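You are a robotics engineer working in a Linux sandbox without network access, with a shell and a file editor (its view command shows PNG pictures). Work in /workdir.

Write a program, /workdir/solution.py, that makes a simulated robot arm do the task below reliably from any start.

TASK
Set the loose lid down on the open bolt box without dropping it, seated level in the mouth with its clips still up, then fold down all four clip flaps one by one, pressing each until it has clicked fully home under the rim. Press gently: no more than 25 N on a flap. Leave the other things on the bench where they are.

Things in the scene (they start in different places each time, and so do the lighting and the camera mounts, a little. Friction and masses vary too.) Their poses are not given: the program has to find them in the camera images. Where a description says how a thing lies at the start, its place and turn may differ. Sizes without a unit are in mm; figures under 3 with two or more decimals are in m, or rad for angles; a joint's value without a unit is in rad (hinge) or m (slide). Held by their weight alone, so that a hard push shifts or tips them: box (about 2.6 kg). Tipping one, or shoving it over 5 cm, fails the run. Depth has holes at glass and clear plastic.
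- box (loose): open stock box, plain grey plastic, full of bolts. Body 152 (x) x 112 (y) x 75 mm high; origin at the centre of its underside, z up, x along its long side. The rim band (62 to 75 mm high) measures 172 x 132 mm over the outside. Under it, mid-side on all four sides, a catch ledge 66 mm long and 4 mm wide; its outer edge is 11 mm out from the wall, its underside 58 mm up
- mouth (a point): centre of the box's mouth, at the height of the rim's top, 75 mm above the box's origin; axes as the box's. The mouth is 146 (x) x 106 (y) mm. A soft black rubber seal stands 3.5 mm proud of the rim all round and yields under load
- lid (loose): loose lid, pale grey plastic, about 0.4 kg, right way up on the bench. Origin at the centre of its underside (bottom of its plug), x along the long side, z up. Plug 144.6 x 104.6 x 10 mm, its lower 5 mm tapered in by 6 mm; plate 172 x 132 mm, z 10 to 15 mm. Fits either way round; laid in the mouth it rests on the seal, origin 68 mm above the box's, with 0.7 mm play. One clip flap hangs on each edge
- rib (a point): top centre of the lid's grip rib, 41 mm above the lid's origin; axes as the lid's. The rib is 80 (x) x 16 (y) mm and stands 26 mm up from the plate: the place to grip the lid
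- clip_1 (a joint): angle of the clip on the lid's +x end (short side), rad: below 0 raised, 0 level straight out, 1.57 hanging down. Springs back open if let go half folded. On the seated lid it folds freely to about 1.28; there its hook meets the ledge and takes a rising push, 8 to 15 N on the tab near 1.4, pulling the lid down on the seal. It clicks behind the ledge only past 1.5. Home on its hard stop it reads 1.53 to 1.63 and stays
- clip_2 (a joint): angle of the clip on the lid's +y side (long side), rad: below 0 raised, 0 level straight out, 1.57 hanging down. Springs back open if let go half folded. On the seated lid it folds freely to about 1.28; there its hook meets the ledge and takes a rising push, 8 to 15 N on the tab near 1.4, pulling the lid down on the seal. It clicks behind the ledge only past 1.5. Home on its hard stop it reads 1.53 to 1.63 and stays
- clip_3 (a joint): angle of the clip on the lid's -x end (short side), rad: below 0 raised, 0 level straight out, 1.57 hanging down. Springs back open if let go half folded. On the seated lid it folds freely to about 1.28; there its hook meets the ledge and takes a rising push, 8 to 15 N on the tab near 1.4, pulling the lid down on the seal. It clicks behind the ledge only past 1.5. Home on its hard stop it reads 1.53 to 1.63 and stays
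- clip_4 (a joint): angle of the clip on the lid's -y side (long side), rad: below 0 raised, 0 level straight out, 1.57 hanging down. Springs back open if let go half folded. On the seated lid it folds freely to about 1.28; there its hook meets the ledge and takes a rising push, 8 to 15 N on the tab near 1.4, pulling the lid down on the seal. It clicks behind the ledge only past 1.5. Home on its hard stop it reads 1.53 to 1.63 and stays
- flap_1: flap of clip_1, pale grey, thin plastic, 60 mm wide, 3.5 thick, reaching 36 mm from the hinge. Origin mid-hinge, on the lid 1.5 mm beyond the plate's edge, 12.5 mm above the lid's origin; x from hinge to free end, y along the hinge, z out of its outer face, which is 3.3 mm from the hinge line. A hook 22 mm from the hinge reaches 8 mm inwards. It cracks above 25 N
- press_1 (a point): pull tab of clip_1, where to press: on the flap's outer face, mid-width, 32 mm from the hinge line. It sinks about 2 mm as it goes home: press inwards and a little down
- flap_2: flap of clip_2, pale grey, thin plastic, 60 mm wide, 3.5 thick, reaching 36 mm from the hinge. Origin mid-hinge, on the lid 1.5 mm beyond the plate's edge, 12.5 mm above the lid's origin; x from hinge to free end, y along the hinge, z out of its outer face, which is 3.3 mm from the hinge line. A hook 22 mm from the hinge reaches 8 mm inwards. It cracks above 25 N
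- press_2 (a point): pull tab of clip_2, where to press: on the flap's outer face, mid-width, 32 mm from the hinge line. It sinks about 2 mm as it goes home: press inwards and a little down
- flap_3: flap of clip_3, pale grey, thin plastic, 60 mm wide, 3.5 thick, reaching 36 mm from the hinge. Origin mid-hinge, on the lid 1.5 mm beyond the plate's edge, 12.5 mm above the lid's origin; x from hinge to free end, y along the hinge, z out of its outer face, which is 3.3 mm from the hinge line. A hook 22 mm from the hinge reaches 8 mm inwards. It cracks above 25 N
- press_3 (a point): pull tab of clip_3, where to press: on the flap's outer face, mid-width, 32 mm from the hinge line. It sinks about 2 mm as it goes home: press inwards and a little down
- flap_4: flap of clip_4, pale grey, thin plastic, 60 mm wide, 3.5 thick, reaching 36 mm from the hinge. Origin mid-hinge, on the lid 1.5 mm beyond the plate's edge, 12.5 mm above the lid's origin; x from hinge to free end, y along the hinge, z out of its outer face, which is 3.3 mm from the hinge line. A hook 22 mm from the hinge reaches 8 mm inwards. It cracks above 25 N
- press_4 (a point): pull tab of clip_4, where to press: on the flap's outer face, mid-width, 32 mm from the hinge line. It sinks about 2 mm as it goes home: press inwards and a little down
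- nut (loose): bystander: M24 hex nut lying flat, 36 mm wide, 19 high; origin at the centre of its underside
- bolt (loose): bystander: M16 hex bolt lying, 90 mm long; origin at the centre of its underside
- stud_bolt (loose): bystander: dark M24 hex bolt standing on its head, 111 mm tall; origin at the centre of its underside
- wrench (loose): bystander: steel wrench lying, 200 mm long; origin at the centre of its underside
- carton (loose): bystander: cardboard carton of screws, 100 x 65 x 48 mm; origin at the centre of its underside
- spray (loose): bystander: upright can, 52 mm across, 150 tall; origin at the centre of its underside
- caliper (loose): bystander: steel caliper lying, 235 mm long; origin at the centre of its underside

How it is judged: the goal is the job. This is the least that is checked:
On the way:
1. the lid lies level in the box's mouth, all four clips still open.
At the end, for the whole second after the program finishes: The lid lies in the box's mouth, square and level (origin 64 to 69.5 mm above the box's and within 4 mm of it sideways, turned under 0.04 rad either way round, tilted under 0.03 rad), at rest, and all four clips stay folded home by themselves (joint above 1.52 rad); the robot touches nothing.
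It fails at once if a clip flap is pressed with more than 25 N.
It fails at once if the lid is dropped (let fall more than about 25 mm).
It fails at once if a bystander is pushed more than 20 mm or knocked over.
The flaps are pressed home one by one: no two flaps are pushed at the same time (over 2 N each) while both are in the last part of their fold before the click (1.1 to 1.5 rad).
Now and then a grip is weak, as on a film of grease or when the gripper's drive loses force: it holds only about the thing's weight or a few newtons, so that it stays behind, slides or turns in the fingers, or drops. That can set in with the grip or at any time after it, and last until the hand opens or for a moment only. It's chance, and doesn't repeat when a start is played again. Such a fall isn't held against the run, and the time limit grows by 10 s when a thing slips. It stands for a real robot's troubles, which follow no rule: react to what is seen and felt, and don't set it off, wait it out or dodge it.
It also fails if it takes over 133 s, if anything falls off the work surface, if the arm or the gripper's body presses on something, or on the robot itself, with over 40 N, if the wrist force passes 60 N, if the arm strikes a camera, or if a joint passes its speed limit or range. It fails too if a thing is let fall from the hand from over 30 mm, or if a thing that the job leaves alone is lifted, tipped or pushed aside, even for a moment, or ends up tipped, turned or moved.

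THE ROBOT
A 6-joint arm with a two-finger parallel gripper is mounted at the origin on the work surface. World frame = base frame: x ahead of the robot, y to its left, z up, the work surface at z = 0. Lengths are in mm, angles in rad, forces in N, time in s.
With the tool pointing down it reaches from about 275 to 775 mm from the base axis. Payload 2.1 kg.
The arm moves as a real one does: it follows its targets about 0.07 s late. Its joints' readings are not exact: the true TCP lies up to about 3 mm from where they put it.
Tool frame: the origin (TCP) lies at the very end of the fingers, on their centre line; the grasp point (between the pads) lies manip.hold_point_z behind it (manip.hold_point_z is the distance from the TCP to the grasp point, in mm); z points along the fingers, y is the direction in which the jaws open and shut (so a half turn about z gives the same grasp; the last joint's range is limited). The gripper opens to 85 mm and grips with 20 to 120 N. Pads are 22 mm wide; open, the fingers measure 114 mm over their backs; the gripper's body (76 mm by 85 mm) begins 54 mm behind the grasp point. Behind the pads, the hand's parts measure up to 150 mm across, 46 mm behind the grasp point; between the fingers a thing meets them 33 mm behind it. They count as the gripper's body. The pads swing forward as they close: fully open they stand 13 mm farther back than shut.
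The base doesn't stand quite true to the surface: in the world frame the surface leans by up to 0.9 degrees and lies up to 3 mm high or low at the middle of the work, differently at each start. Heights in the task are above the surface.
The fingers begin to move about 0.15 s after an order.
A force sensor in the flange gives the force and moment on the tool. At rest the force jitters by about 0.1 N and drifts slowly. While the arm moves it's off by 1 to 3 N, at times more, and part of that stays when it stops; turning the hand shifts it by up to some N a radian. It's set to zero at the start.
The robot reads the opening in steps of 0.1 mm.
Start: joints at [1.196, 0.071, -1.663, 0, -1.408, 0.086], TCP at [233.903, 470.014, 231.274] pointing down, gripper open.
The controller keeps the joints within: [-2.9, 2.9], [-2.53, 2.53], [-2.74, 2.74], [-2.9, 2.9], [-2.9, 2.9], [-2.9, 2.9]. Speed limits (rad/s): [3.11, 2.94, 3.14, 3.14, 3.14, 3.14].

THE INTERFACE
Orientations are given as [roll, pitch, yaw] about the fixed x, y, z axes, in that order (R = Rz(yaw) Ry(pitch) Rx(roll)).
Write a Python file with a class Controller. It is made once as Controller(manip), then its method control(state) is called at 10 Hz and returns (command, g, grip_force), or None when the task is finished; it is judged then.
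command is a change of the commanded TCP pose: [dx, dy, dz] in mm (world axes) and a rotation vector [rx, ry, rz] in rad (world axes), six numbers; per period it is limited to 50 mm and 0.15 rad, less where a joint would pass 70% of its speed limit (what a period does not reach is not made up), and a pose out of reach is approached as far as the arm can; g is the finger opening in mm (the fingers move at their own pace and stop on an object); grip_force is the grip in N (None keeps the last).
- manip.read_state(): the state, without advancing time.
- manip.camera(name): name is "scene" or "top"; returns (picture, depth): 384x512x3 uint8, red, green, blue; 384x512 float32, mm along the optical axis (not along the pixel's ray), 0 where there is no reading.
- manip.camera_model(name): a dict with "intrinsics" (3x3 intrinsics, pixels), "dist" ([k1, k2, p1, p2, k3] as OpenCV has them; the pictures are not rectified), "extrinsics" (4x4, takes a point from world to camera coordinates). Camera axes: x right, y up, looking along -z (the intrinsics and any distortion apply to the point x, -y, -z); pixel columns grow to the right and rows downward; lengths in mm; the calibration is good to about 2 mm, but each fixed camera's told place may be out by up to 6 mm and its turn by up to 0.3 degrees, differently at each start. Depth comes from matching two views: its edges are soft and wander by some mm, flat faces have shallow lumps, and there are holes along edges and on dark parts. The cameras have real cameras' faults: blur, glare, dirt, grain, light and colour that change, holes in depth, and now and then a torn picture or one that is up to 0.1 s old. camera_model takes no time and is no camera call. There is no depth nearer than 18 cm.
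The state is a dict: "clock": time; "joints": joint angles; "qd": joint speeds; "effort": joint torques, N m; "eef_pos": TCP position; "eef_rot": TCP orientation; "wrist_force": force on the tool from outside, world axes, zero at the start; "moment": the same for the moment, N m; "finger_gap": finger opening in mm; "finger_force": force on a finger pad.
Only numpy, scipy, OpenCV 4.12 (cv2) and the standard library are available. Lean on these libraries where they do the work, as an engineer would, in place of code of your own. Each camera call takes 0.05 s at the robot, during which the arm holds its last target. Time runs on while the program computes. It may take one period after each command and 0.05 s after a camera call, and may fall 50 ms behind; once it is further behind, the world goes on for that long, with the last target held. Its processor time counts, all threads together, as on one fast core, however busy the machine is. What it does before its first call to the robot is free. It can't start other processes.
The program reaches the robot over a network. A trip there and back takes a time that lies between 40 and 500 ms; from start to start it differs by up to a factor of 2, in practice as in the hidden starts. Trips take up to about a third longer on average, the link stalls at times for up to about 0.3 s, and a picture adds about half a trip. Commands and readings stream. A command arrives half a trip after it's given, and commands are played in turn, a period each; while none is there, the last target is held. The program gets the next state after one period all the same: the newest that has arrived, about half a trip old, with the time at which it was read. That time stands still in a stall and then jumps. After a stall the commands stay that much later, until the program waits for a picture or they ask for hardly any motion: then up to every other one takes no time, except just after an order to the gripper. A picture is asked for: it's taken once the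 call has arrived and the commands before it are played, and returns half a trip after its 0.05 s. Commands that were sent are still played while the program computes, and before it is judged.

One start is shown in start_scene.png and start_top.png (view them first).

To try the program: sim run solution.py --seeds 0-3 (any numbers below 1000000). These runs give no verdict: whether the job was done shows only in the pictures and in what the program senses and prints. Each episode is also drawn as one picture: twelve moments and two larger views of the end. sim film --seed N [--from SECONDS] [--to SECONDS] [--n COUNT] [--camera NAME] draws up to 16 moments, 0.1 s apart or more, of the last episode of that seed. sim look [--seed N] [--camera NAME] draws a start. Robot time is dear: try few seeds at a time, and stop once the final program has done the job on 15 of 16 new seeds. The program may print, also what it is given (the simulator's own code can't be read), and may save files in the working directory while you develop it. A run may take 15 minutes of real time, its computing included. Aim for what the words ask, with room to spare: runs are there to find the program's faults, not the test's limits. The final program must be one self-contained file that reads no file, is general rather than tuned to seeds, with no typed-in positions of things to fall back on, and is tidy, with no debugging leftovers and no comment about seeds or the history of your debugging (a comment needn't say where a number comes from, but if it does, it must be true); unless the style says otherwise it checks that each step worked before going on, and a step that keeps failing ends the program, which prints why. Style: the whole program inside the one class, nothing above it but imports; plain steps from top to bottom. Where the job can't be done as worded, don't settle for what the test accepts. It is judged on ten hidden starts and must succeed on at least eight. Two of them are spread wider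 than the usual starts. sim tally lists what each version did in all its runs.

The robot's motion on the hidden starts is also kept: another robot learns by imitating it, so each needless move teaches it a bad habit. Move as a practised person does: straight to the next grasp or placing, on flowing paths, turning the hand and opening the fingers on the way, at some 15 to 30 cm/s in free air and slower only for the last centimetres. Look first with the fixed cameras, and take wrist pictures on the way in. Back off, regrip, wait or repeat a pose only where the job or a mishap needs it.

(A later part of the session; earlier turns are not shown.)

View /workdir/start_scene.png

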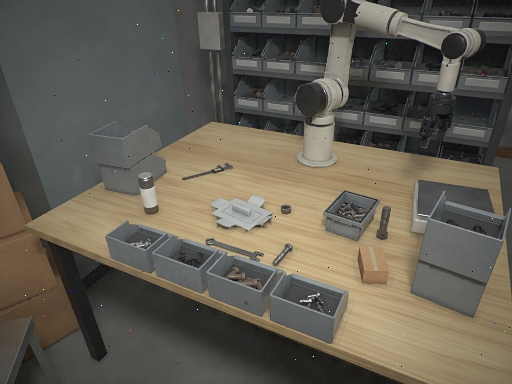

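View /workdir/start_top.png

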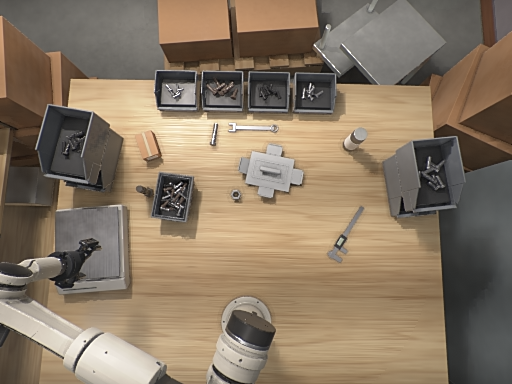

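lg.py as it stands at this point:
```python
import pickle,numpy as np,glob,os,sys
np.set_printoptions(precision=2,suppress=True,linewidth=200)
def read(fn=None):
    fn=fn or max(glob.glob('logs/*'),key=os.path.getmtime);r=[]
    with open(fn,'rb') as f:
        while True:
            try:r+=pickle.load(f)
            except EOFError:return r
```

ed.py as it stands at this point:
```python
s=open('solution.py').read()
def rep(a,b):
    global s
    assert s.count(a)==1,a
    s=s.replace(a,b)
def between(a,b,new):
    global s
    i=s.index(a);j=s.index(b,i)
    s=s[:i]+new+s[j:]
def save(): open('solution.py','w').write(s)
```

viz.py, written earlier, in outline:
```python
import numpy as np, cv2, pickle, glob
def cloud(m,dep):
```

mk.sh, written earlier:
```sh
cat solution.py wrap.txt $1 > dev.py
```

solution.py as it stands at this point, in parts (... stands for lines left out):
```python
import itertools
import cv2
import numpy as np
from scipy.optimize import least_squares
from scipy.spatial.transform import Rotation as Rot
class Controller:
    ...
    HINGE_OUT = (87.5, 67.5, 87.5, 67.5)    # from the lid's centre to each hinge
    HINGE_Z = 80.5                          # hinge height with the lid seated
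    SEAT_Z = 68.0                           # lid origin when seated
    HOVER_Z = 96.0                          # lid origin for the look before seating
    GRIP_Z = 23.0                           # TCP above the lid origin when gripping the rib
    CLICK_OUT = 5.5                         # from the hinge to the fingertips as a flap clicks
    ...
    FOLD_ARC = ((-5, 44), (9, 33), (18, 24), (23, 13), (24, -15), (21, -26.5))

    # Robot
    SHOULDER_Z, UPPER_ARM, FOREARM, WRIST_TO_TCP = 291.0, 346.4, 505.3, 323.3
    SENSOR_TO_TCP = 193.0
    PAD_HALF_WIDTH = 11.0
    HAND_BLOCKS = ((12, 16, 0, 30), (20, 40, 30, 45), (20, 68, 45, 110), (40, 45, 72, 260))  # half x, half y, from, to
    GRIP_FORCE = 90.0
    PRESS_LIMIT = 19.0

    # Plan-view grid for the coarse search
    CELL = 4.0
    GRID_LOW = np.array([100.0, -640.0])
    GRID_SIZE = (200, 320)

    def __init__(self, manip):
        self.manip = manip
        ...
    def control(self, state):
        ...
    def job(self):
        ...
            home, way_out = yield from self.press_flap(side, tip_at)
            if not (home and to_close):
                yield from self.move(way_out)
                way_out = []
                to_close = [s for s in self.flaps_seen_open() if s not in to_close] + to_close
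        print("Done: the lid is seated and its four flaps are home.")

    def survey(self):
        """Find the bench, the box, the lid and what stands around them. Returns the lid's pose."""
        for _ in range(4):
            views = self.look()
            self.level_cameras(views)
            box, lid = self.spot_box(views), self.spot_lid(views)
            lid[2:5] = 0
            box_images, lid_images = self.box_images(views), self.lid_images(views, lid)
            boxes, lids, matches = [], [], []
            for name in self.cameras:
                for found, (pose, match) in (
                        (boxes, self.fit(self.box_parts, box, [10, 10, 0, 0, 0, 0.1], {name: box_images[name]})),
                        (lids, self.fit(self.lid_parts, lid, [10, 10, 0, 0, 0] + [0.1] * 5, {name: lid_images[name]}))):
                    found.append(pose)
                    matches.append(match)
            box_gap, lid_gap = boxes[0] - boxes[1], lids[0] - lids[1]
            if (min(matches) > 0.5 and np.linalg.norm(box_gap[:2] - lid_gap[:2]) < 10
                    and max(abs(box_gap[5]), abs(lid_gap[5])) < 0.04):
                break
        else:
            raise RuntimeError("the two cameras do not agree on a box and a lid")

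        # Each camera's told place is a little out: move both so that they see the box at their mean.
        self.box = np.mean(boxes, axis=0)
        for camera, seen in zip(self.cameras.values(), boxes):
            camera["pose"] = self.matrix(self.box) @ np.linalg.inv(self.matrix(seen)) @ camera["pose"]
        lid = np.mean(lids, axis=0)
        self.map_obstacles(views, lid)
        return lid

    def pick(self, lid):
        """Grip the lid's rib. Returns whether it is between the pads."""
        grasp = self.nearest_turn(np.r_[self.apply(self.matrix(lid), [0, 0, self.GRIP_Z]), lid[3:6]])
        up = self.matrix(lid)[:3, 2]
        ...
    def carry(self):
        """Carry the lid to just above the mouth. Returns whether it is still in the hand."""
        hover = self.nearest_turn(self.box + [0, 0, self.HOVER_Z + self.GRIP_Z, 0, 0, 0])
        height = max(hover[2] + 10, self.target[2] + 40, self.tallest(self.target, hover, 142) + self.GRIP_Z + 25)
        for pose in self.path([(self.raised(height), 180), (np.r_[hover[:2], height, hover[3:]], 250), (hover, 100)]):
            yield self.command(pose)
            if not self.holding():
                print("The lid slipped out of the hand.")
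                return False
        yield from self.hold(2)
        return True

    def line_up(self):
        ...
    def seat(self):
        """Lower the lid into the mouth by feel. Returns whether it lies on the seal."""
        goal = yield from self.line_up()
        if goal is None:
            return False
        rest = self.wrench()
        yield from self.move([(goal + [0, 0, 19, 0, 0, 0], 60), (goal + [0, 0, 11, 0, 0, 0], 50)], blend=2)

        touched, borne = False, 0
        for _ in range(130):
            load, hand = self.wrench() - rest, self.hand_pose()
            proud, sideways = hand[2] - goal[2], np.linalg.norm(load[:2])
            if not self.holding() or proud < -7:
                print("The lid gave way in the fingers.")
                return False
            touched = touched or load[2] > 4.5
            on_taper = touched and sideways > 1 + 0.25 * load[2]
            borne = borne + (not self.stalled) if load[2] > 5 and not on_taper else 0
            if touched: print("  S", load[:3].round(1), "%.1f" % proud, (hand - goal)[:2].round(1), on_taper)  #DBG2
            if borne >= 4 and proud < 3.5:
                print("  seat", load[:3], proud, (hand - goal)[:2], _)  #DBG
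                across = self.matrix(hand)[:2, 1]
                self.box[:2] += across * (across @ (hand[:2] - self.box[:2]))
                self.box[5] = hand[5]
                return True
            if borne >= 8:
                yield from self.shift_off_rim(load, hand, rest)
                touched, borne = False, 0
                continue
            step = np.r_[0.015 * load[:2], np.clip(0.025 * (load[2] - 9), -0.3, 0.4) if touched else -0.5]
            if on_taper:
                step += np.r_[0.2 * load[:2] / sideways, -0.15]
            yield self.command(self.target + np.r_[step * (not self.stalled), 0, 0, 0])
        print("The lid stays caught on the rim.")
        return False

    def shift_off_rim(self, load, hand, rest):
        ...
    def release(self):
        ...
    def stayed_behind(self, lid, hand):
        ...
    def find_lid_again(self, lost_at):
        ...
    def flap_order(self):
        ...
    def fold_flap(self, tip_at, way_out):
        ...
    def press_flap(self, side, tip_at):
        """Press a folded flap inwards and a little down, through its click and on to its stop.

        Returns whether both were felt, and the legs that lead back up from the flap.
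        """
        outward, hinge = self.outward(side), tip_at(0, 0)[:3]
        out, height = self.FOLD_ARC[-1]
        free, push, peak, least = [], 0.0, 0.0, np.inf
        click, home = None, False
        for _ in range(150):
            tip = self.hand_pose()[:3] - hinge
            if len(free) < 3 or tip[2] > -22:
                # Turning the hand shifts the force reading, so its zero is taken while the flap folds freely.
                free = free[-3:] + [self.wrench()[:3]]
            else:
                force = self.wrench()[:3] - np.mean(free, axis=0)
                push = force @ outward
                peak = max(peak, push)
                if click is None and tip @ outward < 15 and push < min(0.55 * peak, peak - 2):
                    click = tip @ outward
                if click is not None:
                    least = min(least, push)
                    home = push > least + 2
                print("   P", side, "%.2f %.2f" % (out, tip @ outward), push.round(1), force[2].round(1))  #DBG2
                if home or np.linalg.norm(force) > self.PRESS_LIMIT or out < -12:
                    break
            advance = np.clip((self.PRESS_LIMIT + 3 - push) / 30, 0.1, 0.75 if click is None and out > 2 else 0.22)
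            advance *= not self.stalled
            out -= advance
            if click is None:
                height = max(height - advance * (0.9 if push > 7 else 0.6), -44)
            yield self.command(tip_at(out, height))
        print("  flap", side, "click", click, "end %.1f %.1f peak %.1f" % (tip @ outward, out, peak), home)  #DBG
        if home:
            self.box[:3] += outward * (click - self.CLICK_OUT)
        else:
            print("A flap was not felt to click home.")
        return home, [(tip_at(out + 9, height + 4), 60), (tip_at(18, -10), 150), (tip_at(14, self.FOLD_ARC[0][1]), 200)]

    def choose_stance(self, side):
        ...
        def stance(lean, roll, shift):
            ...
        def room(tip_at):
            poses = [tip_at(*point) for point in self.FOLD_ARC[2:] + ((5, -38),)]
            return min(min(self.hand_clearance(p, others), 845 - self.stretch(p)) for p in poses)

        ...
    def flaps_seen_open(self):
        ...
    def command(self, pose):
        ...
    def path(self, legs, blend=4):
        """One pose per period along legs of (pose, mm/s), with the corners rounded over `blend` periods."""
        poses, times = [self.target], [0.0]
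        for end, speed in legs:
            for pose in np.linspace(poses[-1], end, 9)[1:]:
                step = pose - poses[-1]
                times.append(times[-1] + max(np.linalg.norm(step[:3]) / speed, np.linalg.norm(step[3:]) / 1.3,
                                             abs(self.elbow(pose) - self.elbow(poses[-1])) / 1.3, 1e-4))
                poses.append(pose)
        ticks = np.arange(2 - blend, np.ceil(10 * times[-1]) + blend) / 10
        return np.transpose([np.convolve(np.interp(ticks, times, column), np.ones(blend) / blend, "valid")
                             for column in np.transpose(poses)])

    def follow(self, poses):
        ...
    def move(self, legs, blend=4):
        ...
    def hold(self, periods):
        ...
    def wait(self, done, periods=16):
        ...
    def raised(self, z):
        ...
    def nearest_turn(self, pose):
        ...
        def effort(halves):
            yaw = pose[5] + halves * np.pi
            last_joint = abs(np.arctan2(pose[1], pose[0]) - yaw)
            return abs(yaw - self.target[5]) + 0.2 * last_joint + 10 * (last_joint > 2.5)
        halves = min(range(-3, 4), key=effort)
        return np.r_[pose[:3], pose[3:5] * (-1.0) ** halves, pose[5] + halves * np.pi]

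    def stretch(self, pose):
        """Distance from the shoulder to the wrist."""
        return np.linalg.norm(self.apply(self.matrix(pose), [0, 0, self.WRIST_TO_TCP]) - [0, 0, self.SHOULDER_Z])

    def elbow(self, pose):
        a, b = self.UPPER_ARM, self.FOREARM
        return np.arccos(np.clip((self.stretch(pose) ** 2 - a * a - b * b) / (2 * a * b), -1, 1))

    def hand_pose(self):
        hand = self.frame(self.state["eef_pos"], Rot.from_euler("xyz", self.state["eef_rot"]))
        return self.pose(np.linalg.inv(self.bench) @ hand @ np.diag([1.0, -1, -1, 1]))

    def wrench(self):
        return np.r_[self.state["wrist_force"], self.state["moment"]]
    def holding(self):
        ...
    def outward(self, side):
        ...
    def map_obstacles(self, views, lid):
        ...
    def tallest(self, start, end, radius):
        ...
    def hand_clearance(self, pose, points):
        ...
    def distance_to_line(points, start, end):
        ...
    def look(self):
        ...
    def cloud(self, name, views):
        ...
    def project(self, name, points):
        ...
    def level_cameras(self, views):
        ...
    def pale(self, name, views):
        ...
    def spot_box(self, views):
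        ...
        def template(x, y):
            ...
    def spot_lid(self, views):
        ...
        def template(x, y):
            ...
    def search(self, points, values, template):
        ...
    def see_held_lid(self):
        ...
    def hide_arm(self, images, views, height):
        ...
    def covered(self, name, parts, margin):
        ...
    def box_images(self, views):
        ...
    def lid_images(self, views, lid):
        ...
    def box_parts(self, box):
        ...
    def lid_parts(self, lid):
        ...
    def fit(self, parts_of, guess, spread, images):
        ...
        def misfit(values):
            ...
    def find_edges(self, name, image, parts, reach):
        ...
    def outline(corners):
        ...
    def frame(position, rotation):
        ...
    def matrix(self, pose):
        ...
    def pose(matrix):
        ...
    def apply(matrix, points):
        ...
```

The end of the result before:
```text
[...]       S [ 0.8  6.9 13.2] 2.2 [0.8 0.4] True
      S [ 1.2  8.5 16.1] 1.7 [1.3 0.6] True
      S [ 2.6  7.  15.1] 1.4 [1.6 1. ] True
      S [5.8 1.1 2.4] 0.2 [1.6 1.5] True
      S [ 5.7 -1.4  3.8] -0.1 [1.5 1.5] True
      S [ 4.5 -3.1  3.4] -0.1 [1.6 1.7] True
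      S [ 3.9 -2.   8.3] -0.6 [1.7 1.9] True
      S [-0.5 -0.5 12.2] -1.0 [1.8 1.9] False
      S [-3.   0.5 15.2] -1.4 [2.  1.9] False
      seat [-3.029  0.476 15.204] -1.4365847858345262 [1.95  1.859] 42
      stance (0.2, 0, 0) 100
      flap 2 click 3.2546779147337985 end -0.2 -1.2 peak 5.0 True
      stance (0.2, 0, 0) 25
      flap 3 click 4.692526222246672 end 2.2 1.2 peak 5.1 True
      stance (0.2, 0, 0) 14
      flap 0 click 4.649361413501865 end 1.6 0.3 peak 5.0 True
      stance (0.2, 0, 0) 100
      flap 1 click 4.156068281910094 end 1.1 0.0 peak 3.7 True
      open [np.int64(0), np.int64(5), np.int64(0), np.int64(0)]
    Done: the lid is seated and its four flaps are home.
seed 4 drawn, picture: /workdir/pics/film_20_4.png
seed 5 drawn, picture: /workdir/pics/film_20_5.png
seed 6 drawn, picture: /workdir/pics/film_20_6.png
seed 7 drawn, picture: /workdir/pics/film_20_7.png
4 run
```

```bash
cd /workdir; cat > t10.py <<'E'
import numpy as np
cur=[];rows=[]
for l in open('out.txt'):
    w=l.split()
    if w and w[0]=='P':cur.append([float(v) for v in w[2:]])
    elif w and w[0]=='flap':
        s=np.array(cur);cur=[];c=float(w[3]);r=[]
        for f in (s[:,2],.86*s[:,2]+.51*s[:,3],.75*s[:,2]+.66*s[:,3]):
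            r+=[f[s[:,1]>c+7.5].max(initial=0),f[s[:,1]>c].max(),f[s[:,1]<=c].min()]
        rows.append(r)
np.set_printoptions(precision=1,suppress=True)
print(np.array(rows))
E
python3 t10.py; python3 - <<'E'
from lg import *
for fn in ('logs/002954eb.pkl','logs/00274f25.pkl','logs/004185e4.pkl','logs/001e9d05.pkl'):
    S=[x for x in read(fn) if x[0]=='st']
    print([(round(x[2]['finger_force']),round(x[2]['finger_gap'],1)) for x in S if x[1].startswith('carry')][:14])
    idx=[i for i in range(len(S)-1) if S[i][1].startswith('press_flap') and not S[i+1][1].startswith('press_flap')]
    print([round(max(np.linalg.norm(S[j][2]['wrist_force']-S[i-4][2]['wrist_force']) for j in range(i,i+7)),1) for i in idx])
    t='';o=[]
    for x in S:
        if x[1].split('/')[0]!=t:t=x[1].split('/')[0];o.append('%s %.1f'%(t,x[2]['clock']))
    print(o)
E
```

```text
[[ 1.7  5.5  0.4  1.   4.3 -0.1  0.7  3.6 -0.2]
 [ 2.1  5.6  0.5  1.3  4.6 -0.   1.   3.9 -0.3]
 [ 1.5  6.2  0.2  1.1  5.4 -0.   1.1  4.7 -0.2]
 [ 1.9  5.2  0.   1.1  4.9 -0.5  0.8  4.5 -0.7]
 [ 2.3  5.7  0.1  1.3  4.5 -0.4  0.9  3.7 -0.5]
 [ 1.9  6.1 -0.1  1.3  5.1 -0.2  1.   4.4 -0.2]
 [ 1.8  5.   0.2  1.1  4.8 -0.2  0.8  4.3 -0.3]
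 [ 1.9  4.7 -0.1  0.9  4.6 -0.5  0.6  4.4 -0.7]
 [ 1.8  5.9  0.5  1.1  5.   0.1  0.8  4.4 -0.1]
 [ 1.5  6.1  0.2  1.1  4.5 -0.2  1.   3.7 -0.4]
 [ 1.1  5.2 -0.4  0.9  4.8 -0.2  0.8  4.4 -0.2]
 [ 1.9  5.1  0.4  1.3  5.   0.   1.   4.6 -0.1]
 [ 2.1  5.   0.5  1.2  3.9 -0.1  0.8  3.3 -0.3]
 [ 1.7  5.1  0.2  1.   4.3 -0.5  0.7  3.8 -0.7]
 [ 1.3  5.   0.   0.8  4.8 -0.5  0.7  4.4 -0.7]
 [ 1.7  3.7 -0.5  1.4  4.3 -0.7  1.3  4.3 -0.8]]
[(88, 13.7), (88, 13.7), (31, 15.2), (14, 15.6), (14, 15.6), (14, 15.6), (13, 15.6), (10, 15.6), (0, 11.2), (89, 13.7), (88, 13.7), (88, 13.7), (88, 13.7), (88, 13.7)]
[np.float64(9.9), np.float64(7.5), np.float64(7.6), np.float64(7.1)]
['pick 0.0', 'carry 4.7', 'release 5.6', 'pick 6.5', 'carry 8.3', 'seat 11.2', 'release 19.3', 'fold_flap 20.0', 'press_flap 21.9', 'fold_flap 25.3', 'press_flap 28.3', 'fold_flap 31.6', 'press_flap 34.5', 'fold_flap 38.6', 'press_flap 41.7', 'move 45.3', ' 46.3']
[(88, 13.9), (88, 13.9), (88, 13.9), (88, 13.9), (88, 13.9), (88, 13.9), (88, 13.9), (88, 13.9), (88, 13.9), (88, 13.9), (88, 13.9), (88, 13.9), (88, 13.9), (88, 13.9)]
[np.float64(4.1), np.float64(6.0), np.float64(7.3), np.float64(6.6)]
['pick 0.0', 'carry 4.4', 'seat 8.7', 'release 14.5', 'fold_flap 15.1', 'press_flap 17.0', 'fold_flap 21.2', 'press_flap 24.3', 'fold_flap 27.7', 'press_flap 30.7', 'fold_flap 34.4', 'press_flap 37.4', 'move 41.0', ' 42.0']
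[(88, 13.9), (88, 13.9), (88, 13.9), (88, 13.9), (88, 13.9), (88, 13.7), (88, 13.7), (88, 13.7), (88, 13.7), (88, 13.7), (88, 13.7), (88, 13.7), (88, 13.7), (88, 13.7)]
[np.float64(4.5), np.float64(5.7), np.float64(6.9), np.float64(7.3)]
['pick 0.0', 'carry 5.6', 'seat 8.4', 'release 15.7', 'fold_flap 16.4', 'press_flap 18.3', 'fold_flap 21.2', 'press_flap 24.2', 'fold_flap 27.7', 'press_flap 30.7', 'fold_flap 34.3', 'press_flap 37.3', 'move 40.9', ' 41.9']
[(47, 14.9), (88, 13.9), (88, 13.9), (88, 13.9), (88, 13.9), (88, 13.9), (88, 13.9), (88, 13.9), (88, 13.9), (88, 13.9), (88, 13.9), (88, 13.9), (88, 13.9), (88, 13.9)]
[np.float64(4.3), np.float64(5.8), np.float64(7.0), np.float64(7.3)]
['pick 0.0', 'carry 5.6', 'seat 8.3', 'release 14.8', 'fold_flap 15.5', 'press_flap 17.5', 'fold_flap 22.1', 'press_flap 25.1', 'fold_flap 28.5', 'press_flap 31.4', 'fold_flap 35.2', 'press_flap 38.2', 'move 41.8', ' 42.8']
```

```bash
cd /workdir; python3 - <<'E'
from ed import *
rep("push = force @ outward\n","push = force @ (0.86 * outward + [0, 0, 0.51])\n")
rep("if click is None and tip @ outward < 15 and push < min(0.55 * peak, peak - 2):","if click is None and peak > 2.8 and push < 0.5 * peak:")
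rep("""                    least = min(least, push)
                    home = push > least + 2
""","""                    least = min(least, force @ outward)
                    home = force @ outward > least + 2
""")
rep("advance * (0.9 if push > 7 else 0.6)","advance * (0.9 if push > 6 else 0.6)")
rep("""            if on_taper:
                step += np.r_[0.2 * load[:2] / sideways, -0.15]
""","""            if on_taper and load[2] > 4:
                step += np.r_[0.2 * load[:2] / sideways, -0.12 * (load[2] < 12)]
""")
rep("touched, borne = False, 0\n        for _ in range(130)","touched, borne, shifts = False, 0, 0\n        for _ in range(130)")
rep("""                yield from self.shift_off_rim(load, hand, rest)
                touched, borne = False, 0
""","""                if shifts == 3:
                    break
                yield from self.shift_off_rim(load, hand, rest)
                touched, borne, shifts = False, 0, shifts + 1
""")
save()
from viz import *
for i in range(8):
    d=load(i)
    for n in ('top','scene'):
        G=[cv2.GaussianBlur(cv2.cvtColor(a[0],cv2.COLOR_RGB2GRAY).astype(np.float32),(3,3),0) for a in d[n]]
        o=[]
        for k in range(1,len(G)):
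            sh=[cv2.phaseCorrelate(G[0][y:y+32],G[k][y:y+32])[0] for y in range(0,384,32)]
            o.append(np.abs(sh).max(0).round(1))
        print(i,n,o)
E
cat > inj3.txt <<'E'
    once = False
    def seat(s):
        if s.once: return (yield from _Base.seat(s))
        s.once = True
        k = int(s.name[5:13], 16) % 4
        off = [[25, 10, .4], [-45, 15, -.15], [8, -50, .1], [-14, 6, 0]][k]; print('INJECT', off)
        p = s.target + [off[0], off[1], 0, 0, 0, off[2]]
        yield from s.move([(p, 80), (p - [0, 0, 14, 0, 0, 0], 30)])
        return False
E
sh mk.sh inj3.txt; sim run dev.py --seeds 8-11 > out.txt; grep -v '  [PS] ' out.txt
```

```text
0 top [array([0., 0.]), array([0., 0.]), array([0., 0.])]
0 scene [array([0.1, 0.1]), array([0.1, 0. ]), array([0.1, 0.1])]
1 top [array([0., 0.]), array([0., 0.])]
1 scene [array([0.1, 0. ]), array([0., 0.])]
2 top [array([0., 0.]), array([0., 0.])]
2 scene [array([0., 0.]), array([0., 0.])]
3 top [array([0. , 0.1]), array([0. , 0.1])]
3 scene [array([0., 0.]), array([0. , 0.1])]
4 top [array([0. , 0.1]), array([0. , 0.1])]
4 scene [array([0., 0.]), array([0., 0.])]
5 top [array([0.1, 0.1]), array([0.1, 0.1])]
5 scene [array([0.1, 0.1]), array([0.1, 0.1])]
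6 top [array([0., 0.]), array([0., 0.])]
6 scene [array([0., 0.]), array([0., 0.])]
7 top [array([0., 0.]), array([0., 0.])]
7 scene [array([0.1, 0.1]), array([0.1, 0.1])]
seed 8: ran (56.14 s, 0.43 s of it while the program computed)
  peaks (forces smoothed over 0.04 s; joint_speed as a share of its limit): {'wrist_N': 14.42, 'joint_speed': 0.33}
  printed:
    log logs/005a8fa6.pkl
    The lid slipped out of the hand.
    INJECT [8, -50, 0.1]
      again [551.661 145.822  78.706   0.007   0.011   0.322  -0.29   -0.373  -0.273  -0.475] 0.8714859437751004
      box again [-0.241 -0.993  0.     0.     0.     0.003] 0.9
      held [ 1.26  -4.163 -0.423  0.     0.    -0.017  0.07  -0.198  0.126  0.055] 0.9079754601226994
      seat [-2.891 -0.526 17.822] 0.7867448412288809 [0.777 0.803] 31
      stance (0.2, 0, 0) 100
      flap 2 click 5.251387986310236 end 2.2 1.3 peak 5.4 True
      stance (0.2, 0, 0) 100
      flap 3 click 3.208268571053876 end 0.7 -0.2 peak 4.5 True
      stance (0.2, 0, 0) 47
      flap 0 click 4.931115041327273 end 1.4 -0.3 peak 6.0 True
      stance (0.2, 0, 0) 74
      flap 1 click 4.114073982223131 end 1.4 0.0 peak 5.1 True
      open [np.int64(0), np.int64(2), np.int64(0), np.int64(0)]
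    Done: the lid is seated and its four flaps are home.
seed 9: ran (56.44 s, 0.45 s of it while the program computed)
  peaks (forces smoothed over 0.04 s; joint_speed as a share of its limit): {'wrist_N': 22.81, 'joint_speed': 0.52}
  printed:
    log logs/001862fa.pkl
    INJECT [8, -50, 0.1]
      again [ 637.188 -198.573   77.722   -0.12     0.006    0.28    -0.269   -0.246   -0.376   -0.474] 0.9631147540983607
      box again [-0.734 -0.967  0.     0.     0.    -0.001] 0.9753086419753086
      held [-0.442  4.581 -0.615  0.     0.    -0.004  0.074  0.079 -0.055  0.001] 0.8739495798319328
      seat [ 0.429 -0.638 10.991] 0.8376643882317865 [0.225 3.833] 54
      stance (0.2, 0, 0) 100
      flap 2 click 5.90918356604908 end 1.6 0.3 peak 4.9 True
      stance (0.2, 0, 0) 48
      flap 3 click 4.766911357440292 end 3.0 0.7 peak 5.6 True
      stance (0.2, 0, 0) 22
      flap 0 click 5.745669251408015 end 2.9 0.7 peak 6.4 True
      stance (0.2, 0, 0) 32
      flap 1 click 3.528585427017792 end 0.6 -0.7 peak 5.0 True
      open [np.int64(0), np.int64(0), np.int64(0), np.int64(0)]
    Done: the lid is seated and its four flaps are home.
seed 10: ran (52.38 s, 0.45 s of it while the program computed)
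  peaks (forces smoothed over 0.04 s; joint_speed as a share of its limit): {'wrist_N': 14.61, 'joint_speed': 0.56}
  printed:
    log logs/004d6eb0.pkl
    INJECT [25, 10, 0.4]
      again [695.113 240.145  77.798   0.043  -0.061   0.107  -0.302  -0.154  -0.295  -0.071] 0.8768115942028986
      box again [ 0.161  0.195  0.     0.     0.    -0.016] 0.8448275862068966
      held [-0.694  5.229 -1.136  0.     0.    -0.008  0.079  0.176  0.017  0.237] 0.9217877094972067
      seat [-1.734 -0.197 13.802] -0.7043374815291656 [0.468 0.105] 32
      stance (0.2, 0, 0) 89
      flap 2 click 7.888374274713279 end 4.7 3.5 peak 4.9 True
      stance (0.2, 0, 0) 100
      flap 3 click 6.294156128527606 end 2.5 1.3 peak 5.3 True
      stance (0.05, 0, 0) 22
      flap 0 click 4.972598785762799 end 2.3 0.8 peak 5.8 True
      stance (0.05, 0.15, -14) 11
      flap 1 click 5.856004497588449 end 2.9 1.3 peak 5.6 True
      open [np.int64(0), np.int64(0), np.int64(0), np.int64(0)]
    Done: the lid is seated and its four flaps are home.
seed 11: ran (55.57 s, 0.44 s of it while the program computed)
  peaks (forces smoothed over 0.04 s; joint_speed as a share of its limit): {'wrist_N': 25.59, 'joint_speed': 0.65}
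  printed:
    log logs/001166a4.pkl
    INJECT [25, 10, 0.4]
      again [445.495  89.919  77.469   0.009  -0.019   0.003  -0.253  -0.11   -0.295  -0.368] 0.6460905349794238
      box again [0.848 0.566 0.    0.    0.    0.001] 0.5
      held [-1.431 -6.074 -1.565  0.     0.    -0.012  0.124  0.214  0.067  0.06 ] 0.8711656441717791
      seat [ 1.455 -0.785 16.523] -1.8041360362626762 [-0.113  0.304] 44
      stance (0.2, 0, 0) 100
      flap 2 click 2.837719322351619 end -1.0 -2.5 peak 4.8 True
      stance (0.2, 0, 0) 100
      flap 3 click 6.23170696920415 end 3.1 1.3 peak 5.6 True
      stance (0.2, 0, 0) 100
      flap 0 click 6.088695727382938 end 2.8 0.8 peak 6.4 True
      stance (0.2, 0, 0) 100
      flap 1 click 6.141894562465033 end 2.5 0.3 peak 5.7 True
      open [np.int64(0), np.int64(0), np.int64(0), np.int64(0)]
    Done: the lid is seated and its four flaps are home.
seed 8 drawn, picture: /workdir/pics/film_24_8.png
seed 9 drawn, picture: /workdir/pics/film_24_9.png
seed 10 drawn, picture: /workdir/pics/film_24_10.png
seed 11 drawn, picture: /workdir/pics/film_24_11.png
4 run
```

```bash
cd /workdir; cat > t11.py <<'E'
from lg import *
lim=np.array([3.11,2.94,3.14,3.14,3.14,3.14])
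for fn in sys.argv[1:]:
    S=[x for x in read(fn) if x[0]=='st'];t=None;o=[]
    for x in S:
        n=x[1].split('/')[0]
        if n!=t:t=n;o.append([n,x[2]['clock'],x[2]['wrist_force'],0,0,0])
        o[-1][3]=max(o[-1][3],np.linalg.norm(x[2]['wrist_force']-o[-1][2]));q=abs(x[2]['qd'])/lim
        if q.max()>o[-1][4]:o[-1][4:]=q.max(),q.argmax()+1
    print(fn,' | '.join('%s %.1f F%.0f q%.2f(%d)'%(a[0][:5],a[1],a[3],a[4],a[5]) for a in o), 'j6',max(abs(x[2]['joints'][5]) for x in S).round(2))
E
python3 t11.py $(grep -o 'logs/.*pkl' out.txt); grep '  S ' out.txt | tail -32; sim film --seed 10 --from 42 --to 50 --n 12 --camera scene
```

View /workdir/pics/film_24_10.png

```text
logs/005a8fa6.pkl pick 0.0 F11 q0.22(1) | carry 5.9 F9 q0.07(5) | relea 6.7 F2 q0.10(5) | pick 7.5 F2 q0.11(5) | carry 9.1 F12 q0.15(1) | seat 12.1 F3 q0.09(6) | relea 13.5 F5 q0.02(5) | find_ 14.2 F3 q0.19(1) | pick 16.3 F3 q0.19(1) | carry 20.5 F8 q0.15(6) | seat 21.7 F19 q0.06(6) | relea 26.6 F8 q0.00(5) | fold_ 27.2 F3 q0.33(3) | press 29.0 F8 q0.07(5) | fold_ 32.5 F13 q0.32(6) | press 35.5 F4 q0.05(5) | fold_ 39.1 F9 q0.33(6) | press 42.1 F6 q0.04(5) | fold_ 45.9 F9 q0.32(6) | press 48.8 F5 q0.05(5) | move 52.4 F5 q0.06(5) |  53.5 F0 q0.09(5) j6 1.43
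logs/001862fa.pkl pick 0.0 F5 q0.39(6) | carry 5.1 F20 q0.32(6) | seat 8.0 F3 q0.26(6) | relea 9.4 F5 q0.04(6) | find_ 10.3 F3 q0.23(3) | pick 12.7 F4 q0.20(1) | carry 17.8 F9 q0.10(5) | seat 18.9 F25 q0.09(4) | relea 26.6 F7 q0.00(2) | fold_ 27.4 F2 q0.31(3) | press 29.3 F5 q0.06(5) | fold_ 32.7 F6 q0.46(6) | press 35.8 F7 q0.04(5) | fold_ 39.1 F6 q0.33(6) | press 42.1 F8 q0.06(2) | fold_ 45.4 F8 q0.51(6) | press 48.5 F4 q0.05(5) | move 52.4 F5 q0.04(2) |  53.3 F0 q0.07(5) j6 2.11
logs/004d6eb0.pkl pick 0.0 F5 q0.19(1) | carry 5.7 F14 q0.13(1) | seat 8.1 F2 q0.29(6) | relea 9.3 F5 q0.04(6) | find_ 10.1 F3 q0.29(3) | pick 12.6 F3 q0.25(3) | carry 17.5 F9 q0.32(6) | seat 18.8 F13 q0.11(6) | relea 24.0 F5 q0.00(5) | fold_ 24.7 F2 q0.33(3) | press 26.6 F6 q0.05(5) | fold_ 29.6 F6 q0.56(6) | press 32.6 F5 q0.05(5) | fold_ 35.9 F9 q0.49(6) | press 38.9 F6 q0.05(5) | fold_ 42.3 F8 q0.37(6) | press 45.3 F6 q0.05(5) | move 48.5 F5 q0.09(3) |  49.5 F0 q0.09(5) j6 1.21
logs/001166a4.pkl pick 0.0 F4 q0.27(6) | carry 6.1 F24 q0.54(6) | seat 8.9 F3 q0.47(6) | relea 10.2 F1 q0.04(6) | find_ 10.9 F2 q0.22(1) | pick 12.8 F4 q0.24(1) | carry 17.4 F7 q0.28(6) | seat 18.7 F30 q0.14(6) | relea 25.3 F14 q0.01(2) | fold_ 26.0 F3 q0.30(2) | press 27.9 F7 q0.07(5) | fold_ 32.6 F9 q0.65(6) | press 35.6 F8 q0.07(5) | fold_ 38.7 F8 q0.55(6) | press 41.7 F7 q0.06(2) | fold_ 45.1 F6 q0.29(6) | press 48.1 F7 q0.06(5) | move 51.5 F7 q0.08(5) |  52.5 F0 q0.09(5) j6 1.89
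      S [ 6.7 -1.5  1.4] 2.5 [-0.   3.8] True
      S [ 6.8 -1.3  1.6] 2.4 [-0.   3.8] True
      S [ 6.4 -1.3  2. ] 2.2 [0.1 3.8] True
      S [ 6.3 -1.1  2.4] 2.0 [0.1 3.8] True
      S [ 6.2 -1.1  2.5] 2.0 [0.1 3.8] True
      S [ 5.9 -0.9  2.6] 1.8 [0.1 3.8] True
      S [ 4.5 -0.4  4.7] 1.5 [0.2 3.8] True
      S [ 3.6 -0.4  4.9] 1.5 [0.2 3.8] True
      S [ 3.1 -0.3  6.5] 1.3 [0.2 3.8] True
      S [ 2.7 -0.6  7.7] 1.2 [0.2 3.8] False
      S [ 2.7 -0.5  7.8] 1.2 [0.2 3.8] False
      S [ 2.7 -0.7  8.4] 1.1 [0.2 3.8] False
      S [ 0.4 -0.6 11. ] 0.8 [0.2 3.8] False
      S [-0.1  0.9  5.4] 0.2 [0.2 0. ] False
      S [-1.2  0.8  9.8] -0.3 [0.3 0.1] False
      S [-1.5  0.3 12.4] -0.6 [0.4 0.1] False
      S [-1.7 -0.2 13.8] -0.7 [0.5 0.1] False
      S [-3.9  0.8  5. ] -0.3 [-0.   0.2] True
      S [-5.   0.9  7.9] -0.7 [-0.   0.2] True
      S [-6.8  1.1 11.9] -1.2 [-0.   0.2] True
      S [-8.2  1.1 14.4] -1.5 [0.  0.2] True
      S [-9.4  1.1 17.6] -1.8 [0.  0.3] True
      S [-10.4   1.4  20.5] -2.1 [0.  0.3] True
      S [-11.4   1.2  23.4] -2.3 [0.  0.3] True
      S [-11.2   1.1  24.8] -2.5 [0.  0.3] True
      S [-10.7   1.3  27.1] -2.7 [0.  0.2] True
      S [-9.7  1.1 27.8] -2.8 [0.  0.3] True
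      S [-7.4  0.4 25.2] -2.8 [-0.   0.3] True
      S [-4.3 -0.1 22.5] -2.5 [-0.   0.3] False
      S [-2.4 -0.1 21.2] -2.4 [-0.   0.3] False
      S [-0.  -0.9 18.5] -2.1 [-0.   0.3] False
      S [ 1.5 -0.8 16.5] -1.8 [-0.1  0.3] False
picture: /workdir/pics/part_0_10.png
```

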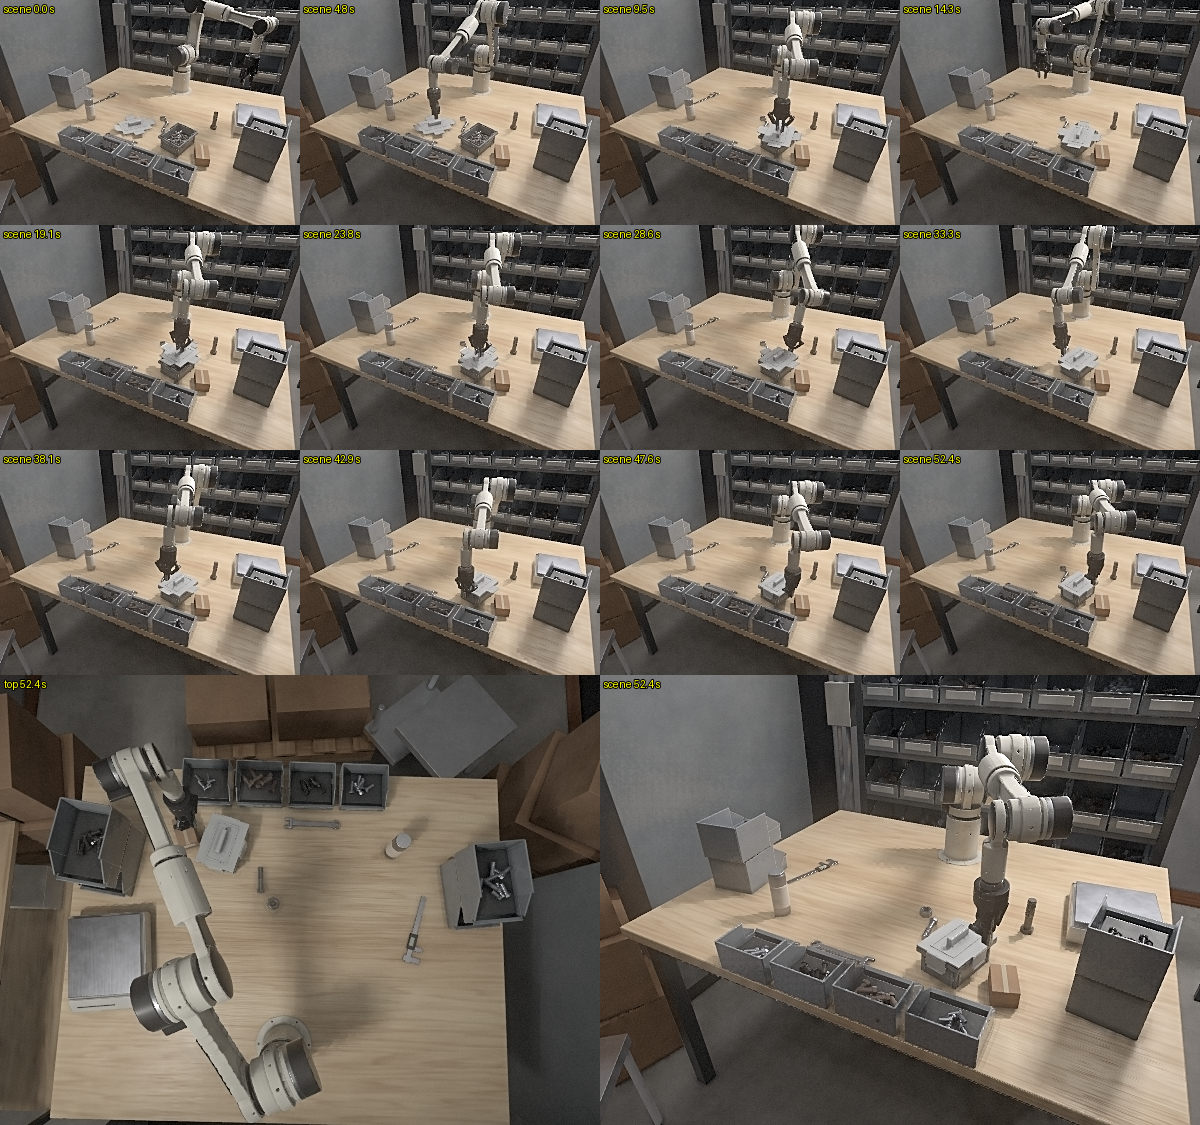

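```bash
cd /workdir; python3 - <<'E'
from ed import *
rep("on_taper = touched and sideways > 1 + 0.25 * load[2]","on_taper = touched and proud > 0 and sideways > 1 + 0.25 * load[2]")
between("    def survey(","    def pick(",'''    def survey(self):
        """Find the bench, the box, the lid and what stands around them. Returns the lid's pose."""
        for _ in range(4):
            views = self.look()
            self.level_cameras(views)
            box, lid = self.spot_box(views), self.spot_lid(views)
            lid[2:5] = 0
            boxes, box_matches = zip(*(self.fit(self.box_parts, box, [10, 10, 0, 0, 0, 0.1], {name: image})
                                       for name, image in self.box_images(views).items()))
            lids, lid_matches = zip(*(self.fit(self.lid_parts, lid, [10, 10, 0, 0, 0] + [0.1] * 5, {name: image})
                                      for name, image in self.lid_images(views, lid).items()))
            print("  survey", boxes[0], lids[0][:6], (boxes[1] - boxes[0])[[0, 1, 5]], (lids[1] - lids[0])[[0, 1, 5]], np.array(box_matches + lid_matches))  #DBG
            agreed = (abs(boxes[0] - boxes[1])[[0, 1, 5]] < [28, 28, 0.05]).all()
            if agreed and min(*box_matches, lid_matches[0]) > 0.5:
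                break
        else:
            raise RuntimeError("the cameras do not show a box and a lid")

        # Each camera's told place is a little out: move both so that they see the box at their mean.
        self.box = np.mean(boxes, axis=0)
        for camera, seen_box, seen_lid in zip(self.cameras.values(), boxes, lids):
            camera["pose"] = self.matrix(self.box) @ np.linalg.inv(self.matrix(seen_box)) @ camera["pose"]
            seen_lid[:2] += self.box[:2] - seen_box[:2]
        both_see_lid = lid_matches[1] > 0.7 and np.linalg.norm((lids[0] - lids[1])[:2]) < 10
        lid = np.mean(lids, axis=0) if both_see_lid else lids[0]
        self.map_obstacles(views, lid)
        return lid

''')
rep("""        for pose in self.path([(self.raised(height), 180), (np.r_[hover[:2], height, hover[3:]], 250), (hover, 100)]):
""","""        lift = self.raised(height)
        legs = [(lift, 180), (np.r_[hover[:2], height, hover[3:]], 250), (hover, 100)]
        from_box = (self.target - self.box)[:2]
        if self.target[2] < 50 and np.linalg.norm(from_box) < 200:
            # A lid that has fallen against the box may reach under its rim.
            lift[:2] += 18 * from_box / np.linalg.norm(from_box)
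            legs.insert(0, (lift - [0, 0, height - self.target[2] - 28, 0, 0, 0], 80))
        for pose in self.path(legs):
""")
rep("""                step = pose - poses[-1]
                times.append(times[-1] + max(np.linalg.norm(step[:3]) / speed, np.linalg.norm(step[3:]) / 1.3,
                                             abs(self.elbow(pose) - self.elbow(poses[-1])) / 1.3, 1e-4))
""","""                step = pose - poses[-1]
                turn = max(np.linalg.norm(step[3:]), *abs(self.fast_joints(pose) - self.fast_joints(poses[-1])))
                times.append(times[-1] + max(np.linalg.norm(step[:3]) / speed, turn / self.TURN_SPEED, 1e-4))
""")
rep("    PRESS_LIMIT = 19.0\n","    PRESS_LIMIT = 19.0\n    TURN_SPEED = 1.35\n")
between("    def stretch(","    def hand_pose",'''    def wrist(self, pose):
        """The wrist's place as seen from the shoulder."""
        return self.apply(self.matrix(pose), [0, 0, self.WRIST_TO_TCP]) - [0, 0, self.SHOULDER_Z]

    def fast_joints(self, pose):
        """Rough angles of the elbow and the last joint, the two that limit the hand's speed."""
        wrist, a, b = self.wrist(pose), self.UPPER_ARM, self.FOREARM
        elbow = np.arccos(np.clip((wrist @ wrist - a * a - b * b) / (2 * a * b), -1, 1))
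        return np.array([elbow, np.arctan2(wrist[1], wrist[0]) - pose[5]])

''')
rep("845 - self.stretch(p))","845 - np.linalg.norm(self.wrist(p)))")
save()
E
cat > inj4.txt <<'E'
    once = False
    def carry(s):
        d = [200, 150, 110, 70][int(s.name[5:13], 16) % 4]
        g = _Base.carry(s)
        try:
            while True:
                c = next(g)
                if not s.once and np.linalg.norm((s.target - s.box)[:2]) < d + 45:
                    s.once = True; s.opening = 30.0; print('INJECT drop', d)
                yield c
        except StopIteration as e:
            return e.value
E
sh mk.sh inj4.txt; sim run dev.py --seeds 12-15 > out.txt; grep -v '  [PS] ' out.txt
```

```text
seed 12: ran (52.28 s, 0.57 s of it while the program computed)
  peaks (forces smoothed over 0.04 s; joint_speed as a share of its limit): {'wrist_N': 19.78, 'joint_speed': 0.36}
  printed:
    log logs/00358be9.pkl
      survey [ 526.934 -130.452    0.       0.       0.      -0.257] [435.91  282.909   0.      0.      0.     -0.071] [1.513 1.63  0.002] [-0.943  3.268  0.001] [0.971 0.99  1.    0.874]
    INJECT drop 150
    The lid slipped out of the hand.
      again [478.312  23.302  21.6    -0.353  -0.087  -0.388   0.535  -0.361  -0.157  -0.773] 0.9094650205761317
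      box again [-0.001 -0.097  0.     0.     0.     0.001] 0.9808917197452229
      held [-0.448  1.253 -6.612  0.     0.    -0.002  0.045 -0.051  0.199 -0.405] 0.7272727272727273
      slipped [-3.55   0.312 -7.872  0.     0.016 -0.011  0.584 -0.045  0.236 -0.382] 0.8916666666666667
      seat [-4.699 -2.076 13.52 ] -1.3263198298919434 [-0.257 -2.232] 37
      stance (0.2, 0, 0) 100
      flap 2 click 3.5488097898481006 end -0.9 -2.5 peak 3.7 True
      stance (0.2, 0, 0) 100
      flap 3 click 6.930954155499604 end 3.4 1.1 peak 5.1 True
      stance (0.2, 0, 0) 87
      flap 0 click 6.023218593053813 end 2.6 0.6 peak 4.9 True
      stance (0.2, 0, 0) 100
      flap 1 click 5.960130706282709 end 2.9 1.4 peak 4.7 True
      open [np.int64(0), np.int64(2), np.int64(0), np.int64(0)]
    Done: the lid is seated and its four flaps are home.
seed 13: ran (52.17 s, 0.44 s of it while the program computed)
  peaks (forces smoothed over 0.04 s; joint_speed as a share of its limit): {'wrist_N': 14.77, 'joint_speed': 0.45}
  printed:
    log logs/00187a6c.pkl
      survey [ 568.03  -221.181    0.       0.       0.      -0.188] [548.652 130.424   0.      0.      0.     -0.292] [-4.285  4.144 -0.001] [-4.812  2.5   -0.001] [0.97  1.    0.892 0.922]
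    INJECT drop 200
    The lid slipped out of the hand.
      again [553.279 -54.113  11.59    0.12    0.084  -0.166   0.103  -0.029   0.378  -0.575] 0.8898305084745762
      box again [ 0.104 -0.151  0.     0.     0.     0.001] 0.9938271604938271
      held [ 2.467  7.297 -1.532  0.     0.     0.006  0.445  0.29   0.456 -0.402] 0.8359375
      seat [ 4.243 -1.011  6.676] -0.6492713009465234 [1.592 2.644] 49
      stance (0.2, 0, 0) 100
      flap 2 click 7.19167918469265 end 4.4 2.4 peak 5.2 True
      stance (0.2, 0, 0) 83
      flap 3 click 6.707662282882529 end 3.1 1.7 peak 5.5 True
      stance (0.2, -0.3, 14) 16
      flap 0 click 4.526477946796854 end 1.4 -0.2 peak 5.6 True
      stance (0.2, 0, 0) 100
      flap 1 click 4.997741585061959 end 2.4 0.9 peak 5.6 True
      open [np.int64(0), np.int64(1), np.int64(0), np.int64(0)]
    Done: the lid is seated and its four flaps are home.
seed 14: ran (45.19 s, 0.42 s of it while the program computed)
  peaks (forces smoothed over 0.04 s; joint_speed as a share of its limit): {'wrist_N': 15.11, 'joint_speed': 0.48}
  printed:
    log logs/0042cf58.pkl
      survey [ 557.391 -102.628    0.       0.       0.       0.292] [556.569 106.142   0.      0.      0.     -0.158] [ 3.552 -7.564  0.003] [ 2.451 -6.124  0.   ] [0.824 0.968 0.932 0.905]
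    INJECT drop 200
    The lid slipped out of the hand.
      held [ 2.141  2.667 -2.077  0.     0.     0.001  0.088  0.099  0.017  0.011] 0.6491228070175439
      slipped [-0.494  4.656 -0.743  0.     0.014  0.005  0.207  0.397  0.031  0.203] 0.9322033898305084
      seat [-2.681  0.544  8.552] -0.2652576047764086 [3.976 0.094] 47
      stance (0.2, 0, 0) 100
      flap 2 click 5.257840265325632 end 1.0 -0.0 peak 4.4 True
      stance (0.2, 0, 0) 58
      flap 3 click 5.710495063476713 end 2.7 1.5 peak 5.2 True
      stance (0.2, 0, 0) 95
      flap 0 click 5.923898104110894 end 2.7 1.4 peak 5.8 True
      stance (0.2, 0, 0) 100
      flap 1 click 4.539993462101334 end 1.8 0.7 peak 5.0 True
      open [np.int64(0), np.int64(0), np.int64(0), np.int64(0)]
    Done: the lid is seated and its four flaps are home.
seed 15: ran (54.43 s, 0.62 s of it while the program computed)
  peaks (forces smoothed over 0.04 s; joint_speed as a share of its limit): {'wrist_N': 13.38, 'joint_speed': 0.47}
  printed:
    log logs/001c8093.pkl
      survey [646.257 199.453   0.      0.      0.     -0.362] [536.017 -63.706   0.      0.      0.     -1.347] [ 5.241  0.393 -0.008] [ 1.358  0.334 -0.004] [1.    0.868 0.97  0.955]
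    INJECT drop 70
      held [-8.799 -0.615 -8.622  0.     0.     0.029  0.     0.085  0.035 -0.046] 0.15757575757575756
      slipped [ -8.    -10.821 -16.229   0.      0.257   0.043   0.03   -0.035   0.021   0.178] 0.1901840490797546
    The lid slipped out of the hand.
      again [631.836 159.97   77.38   -0.077  -0.014  -0.527   0.039  -0.259   0.084   0.049] 0.8095238095238095
      box again [ 0.029 -0.431  0.     0.     0.     0.005] 0.9101123595505618
      held [ 1.317  0.54  -0.298  0.     0.    -0.002  0.465  0.448  0.488  0.418] 0.8651685393258427
      seat [-0.188  1.809  8.857] 1.1148044694959793 [ 1.886 -0.331] 34
      stance (0.2, 0, 0) 100
      flap 2 click 3.18137497667329 end 0.3 -0.9 peak 6.1 True
      stance (0.2, 0, 0) 100
      flap 3 click 4.887742935675578 end 2.3 1.1 peak 4.7 True
      stance (0.12, 0, 0) 22
      flap 0 click 3.571166078040588 end 1.6 0.0 peak 6.7 True
      stance (0.2, 0, 0) 45
      flap 1 click 3.9884377862913634 end 1.1 -0.4 peak 5.9 True
      open [np.int64(0), np.int64(0), np.int64(0), np.int64(0)]
    Done: the lid is seated and its four flaps are home.
seed 12 drawn, picture: /workdir/pics/film_28_12.png
seed 13 drawn, picture: /workdir/pics/film_28_13.png
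seed 14 drawn, picture: /workdir/pics/film_28_14.png
seed 15 drawn, picture: /workdir/pics/film_28_15.png
4 run
```

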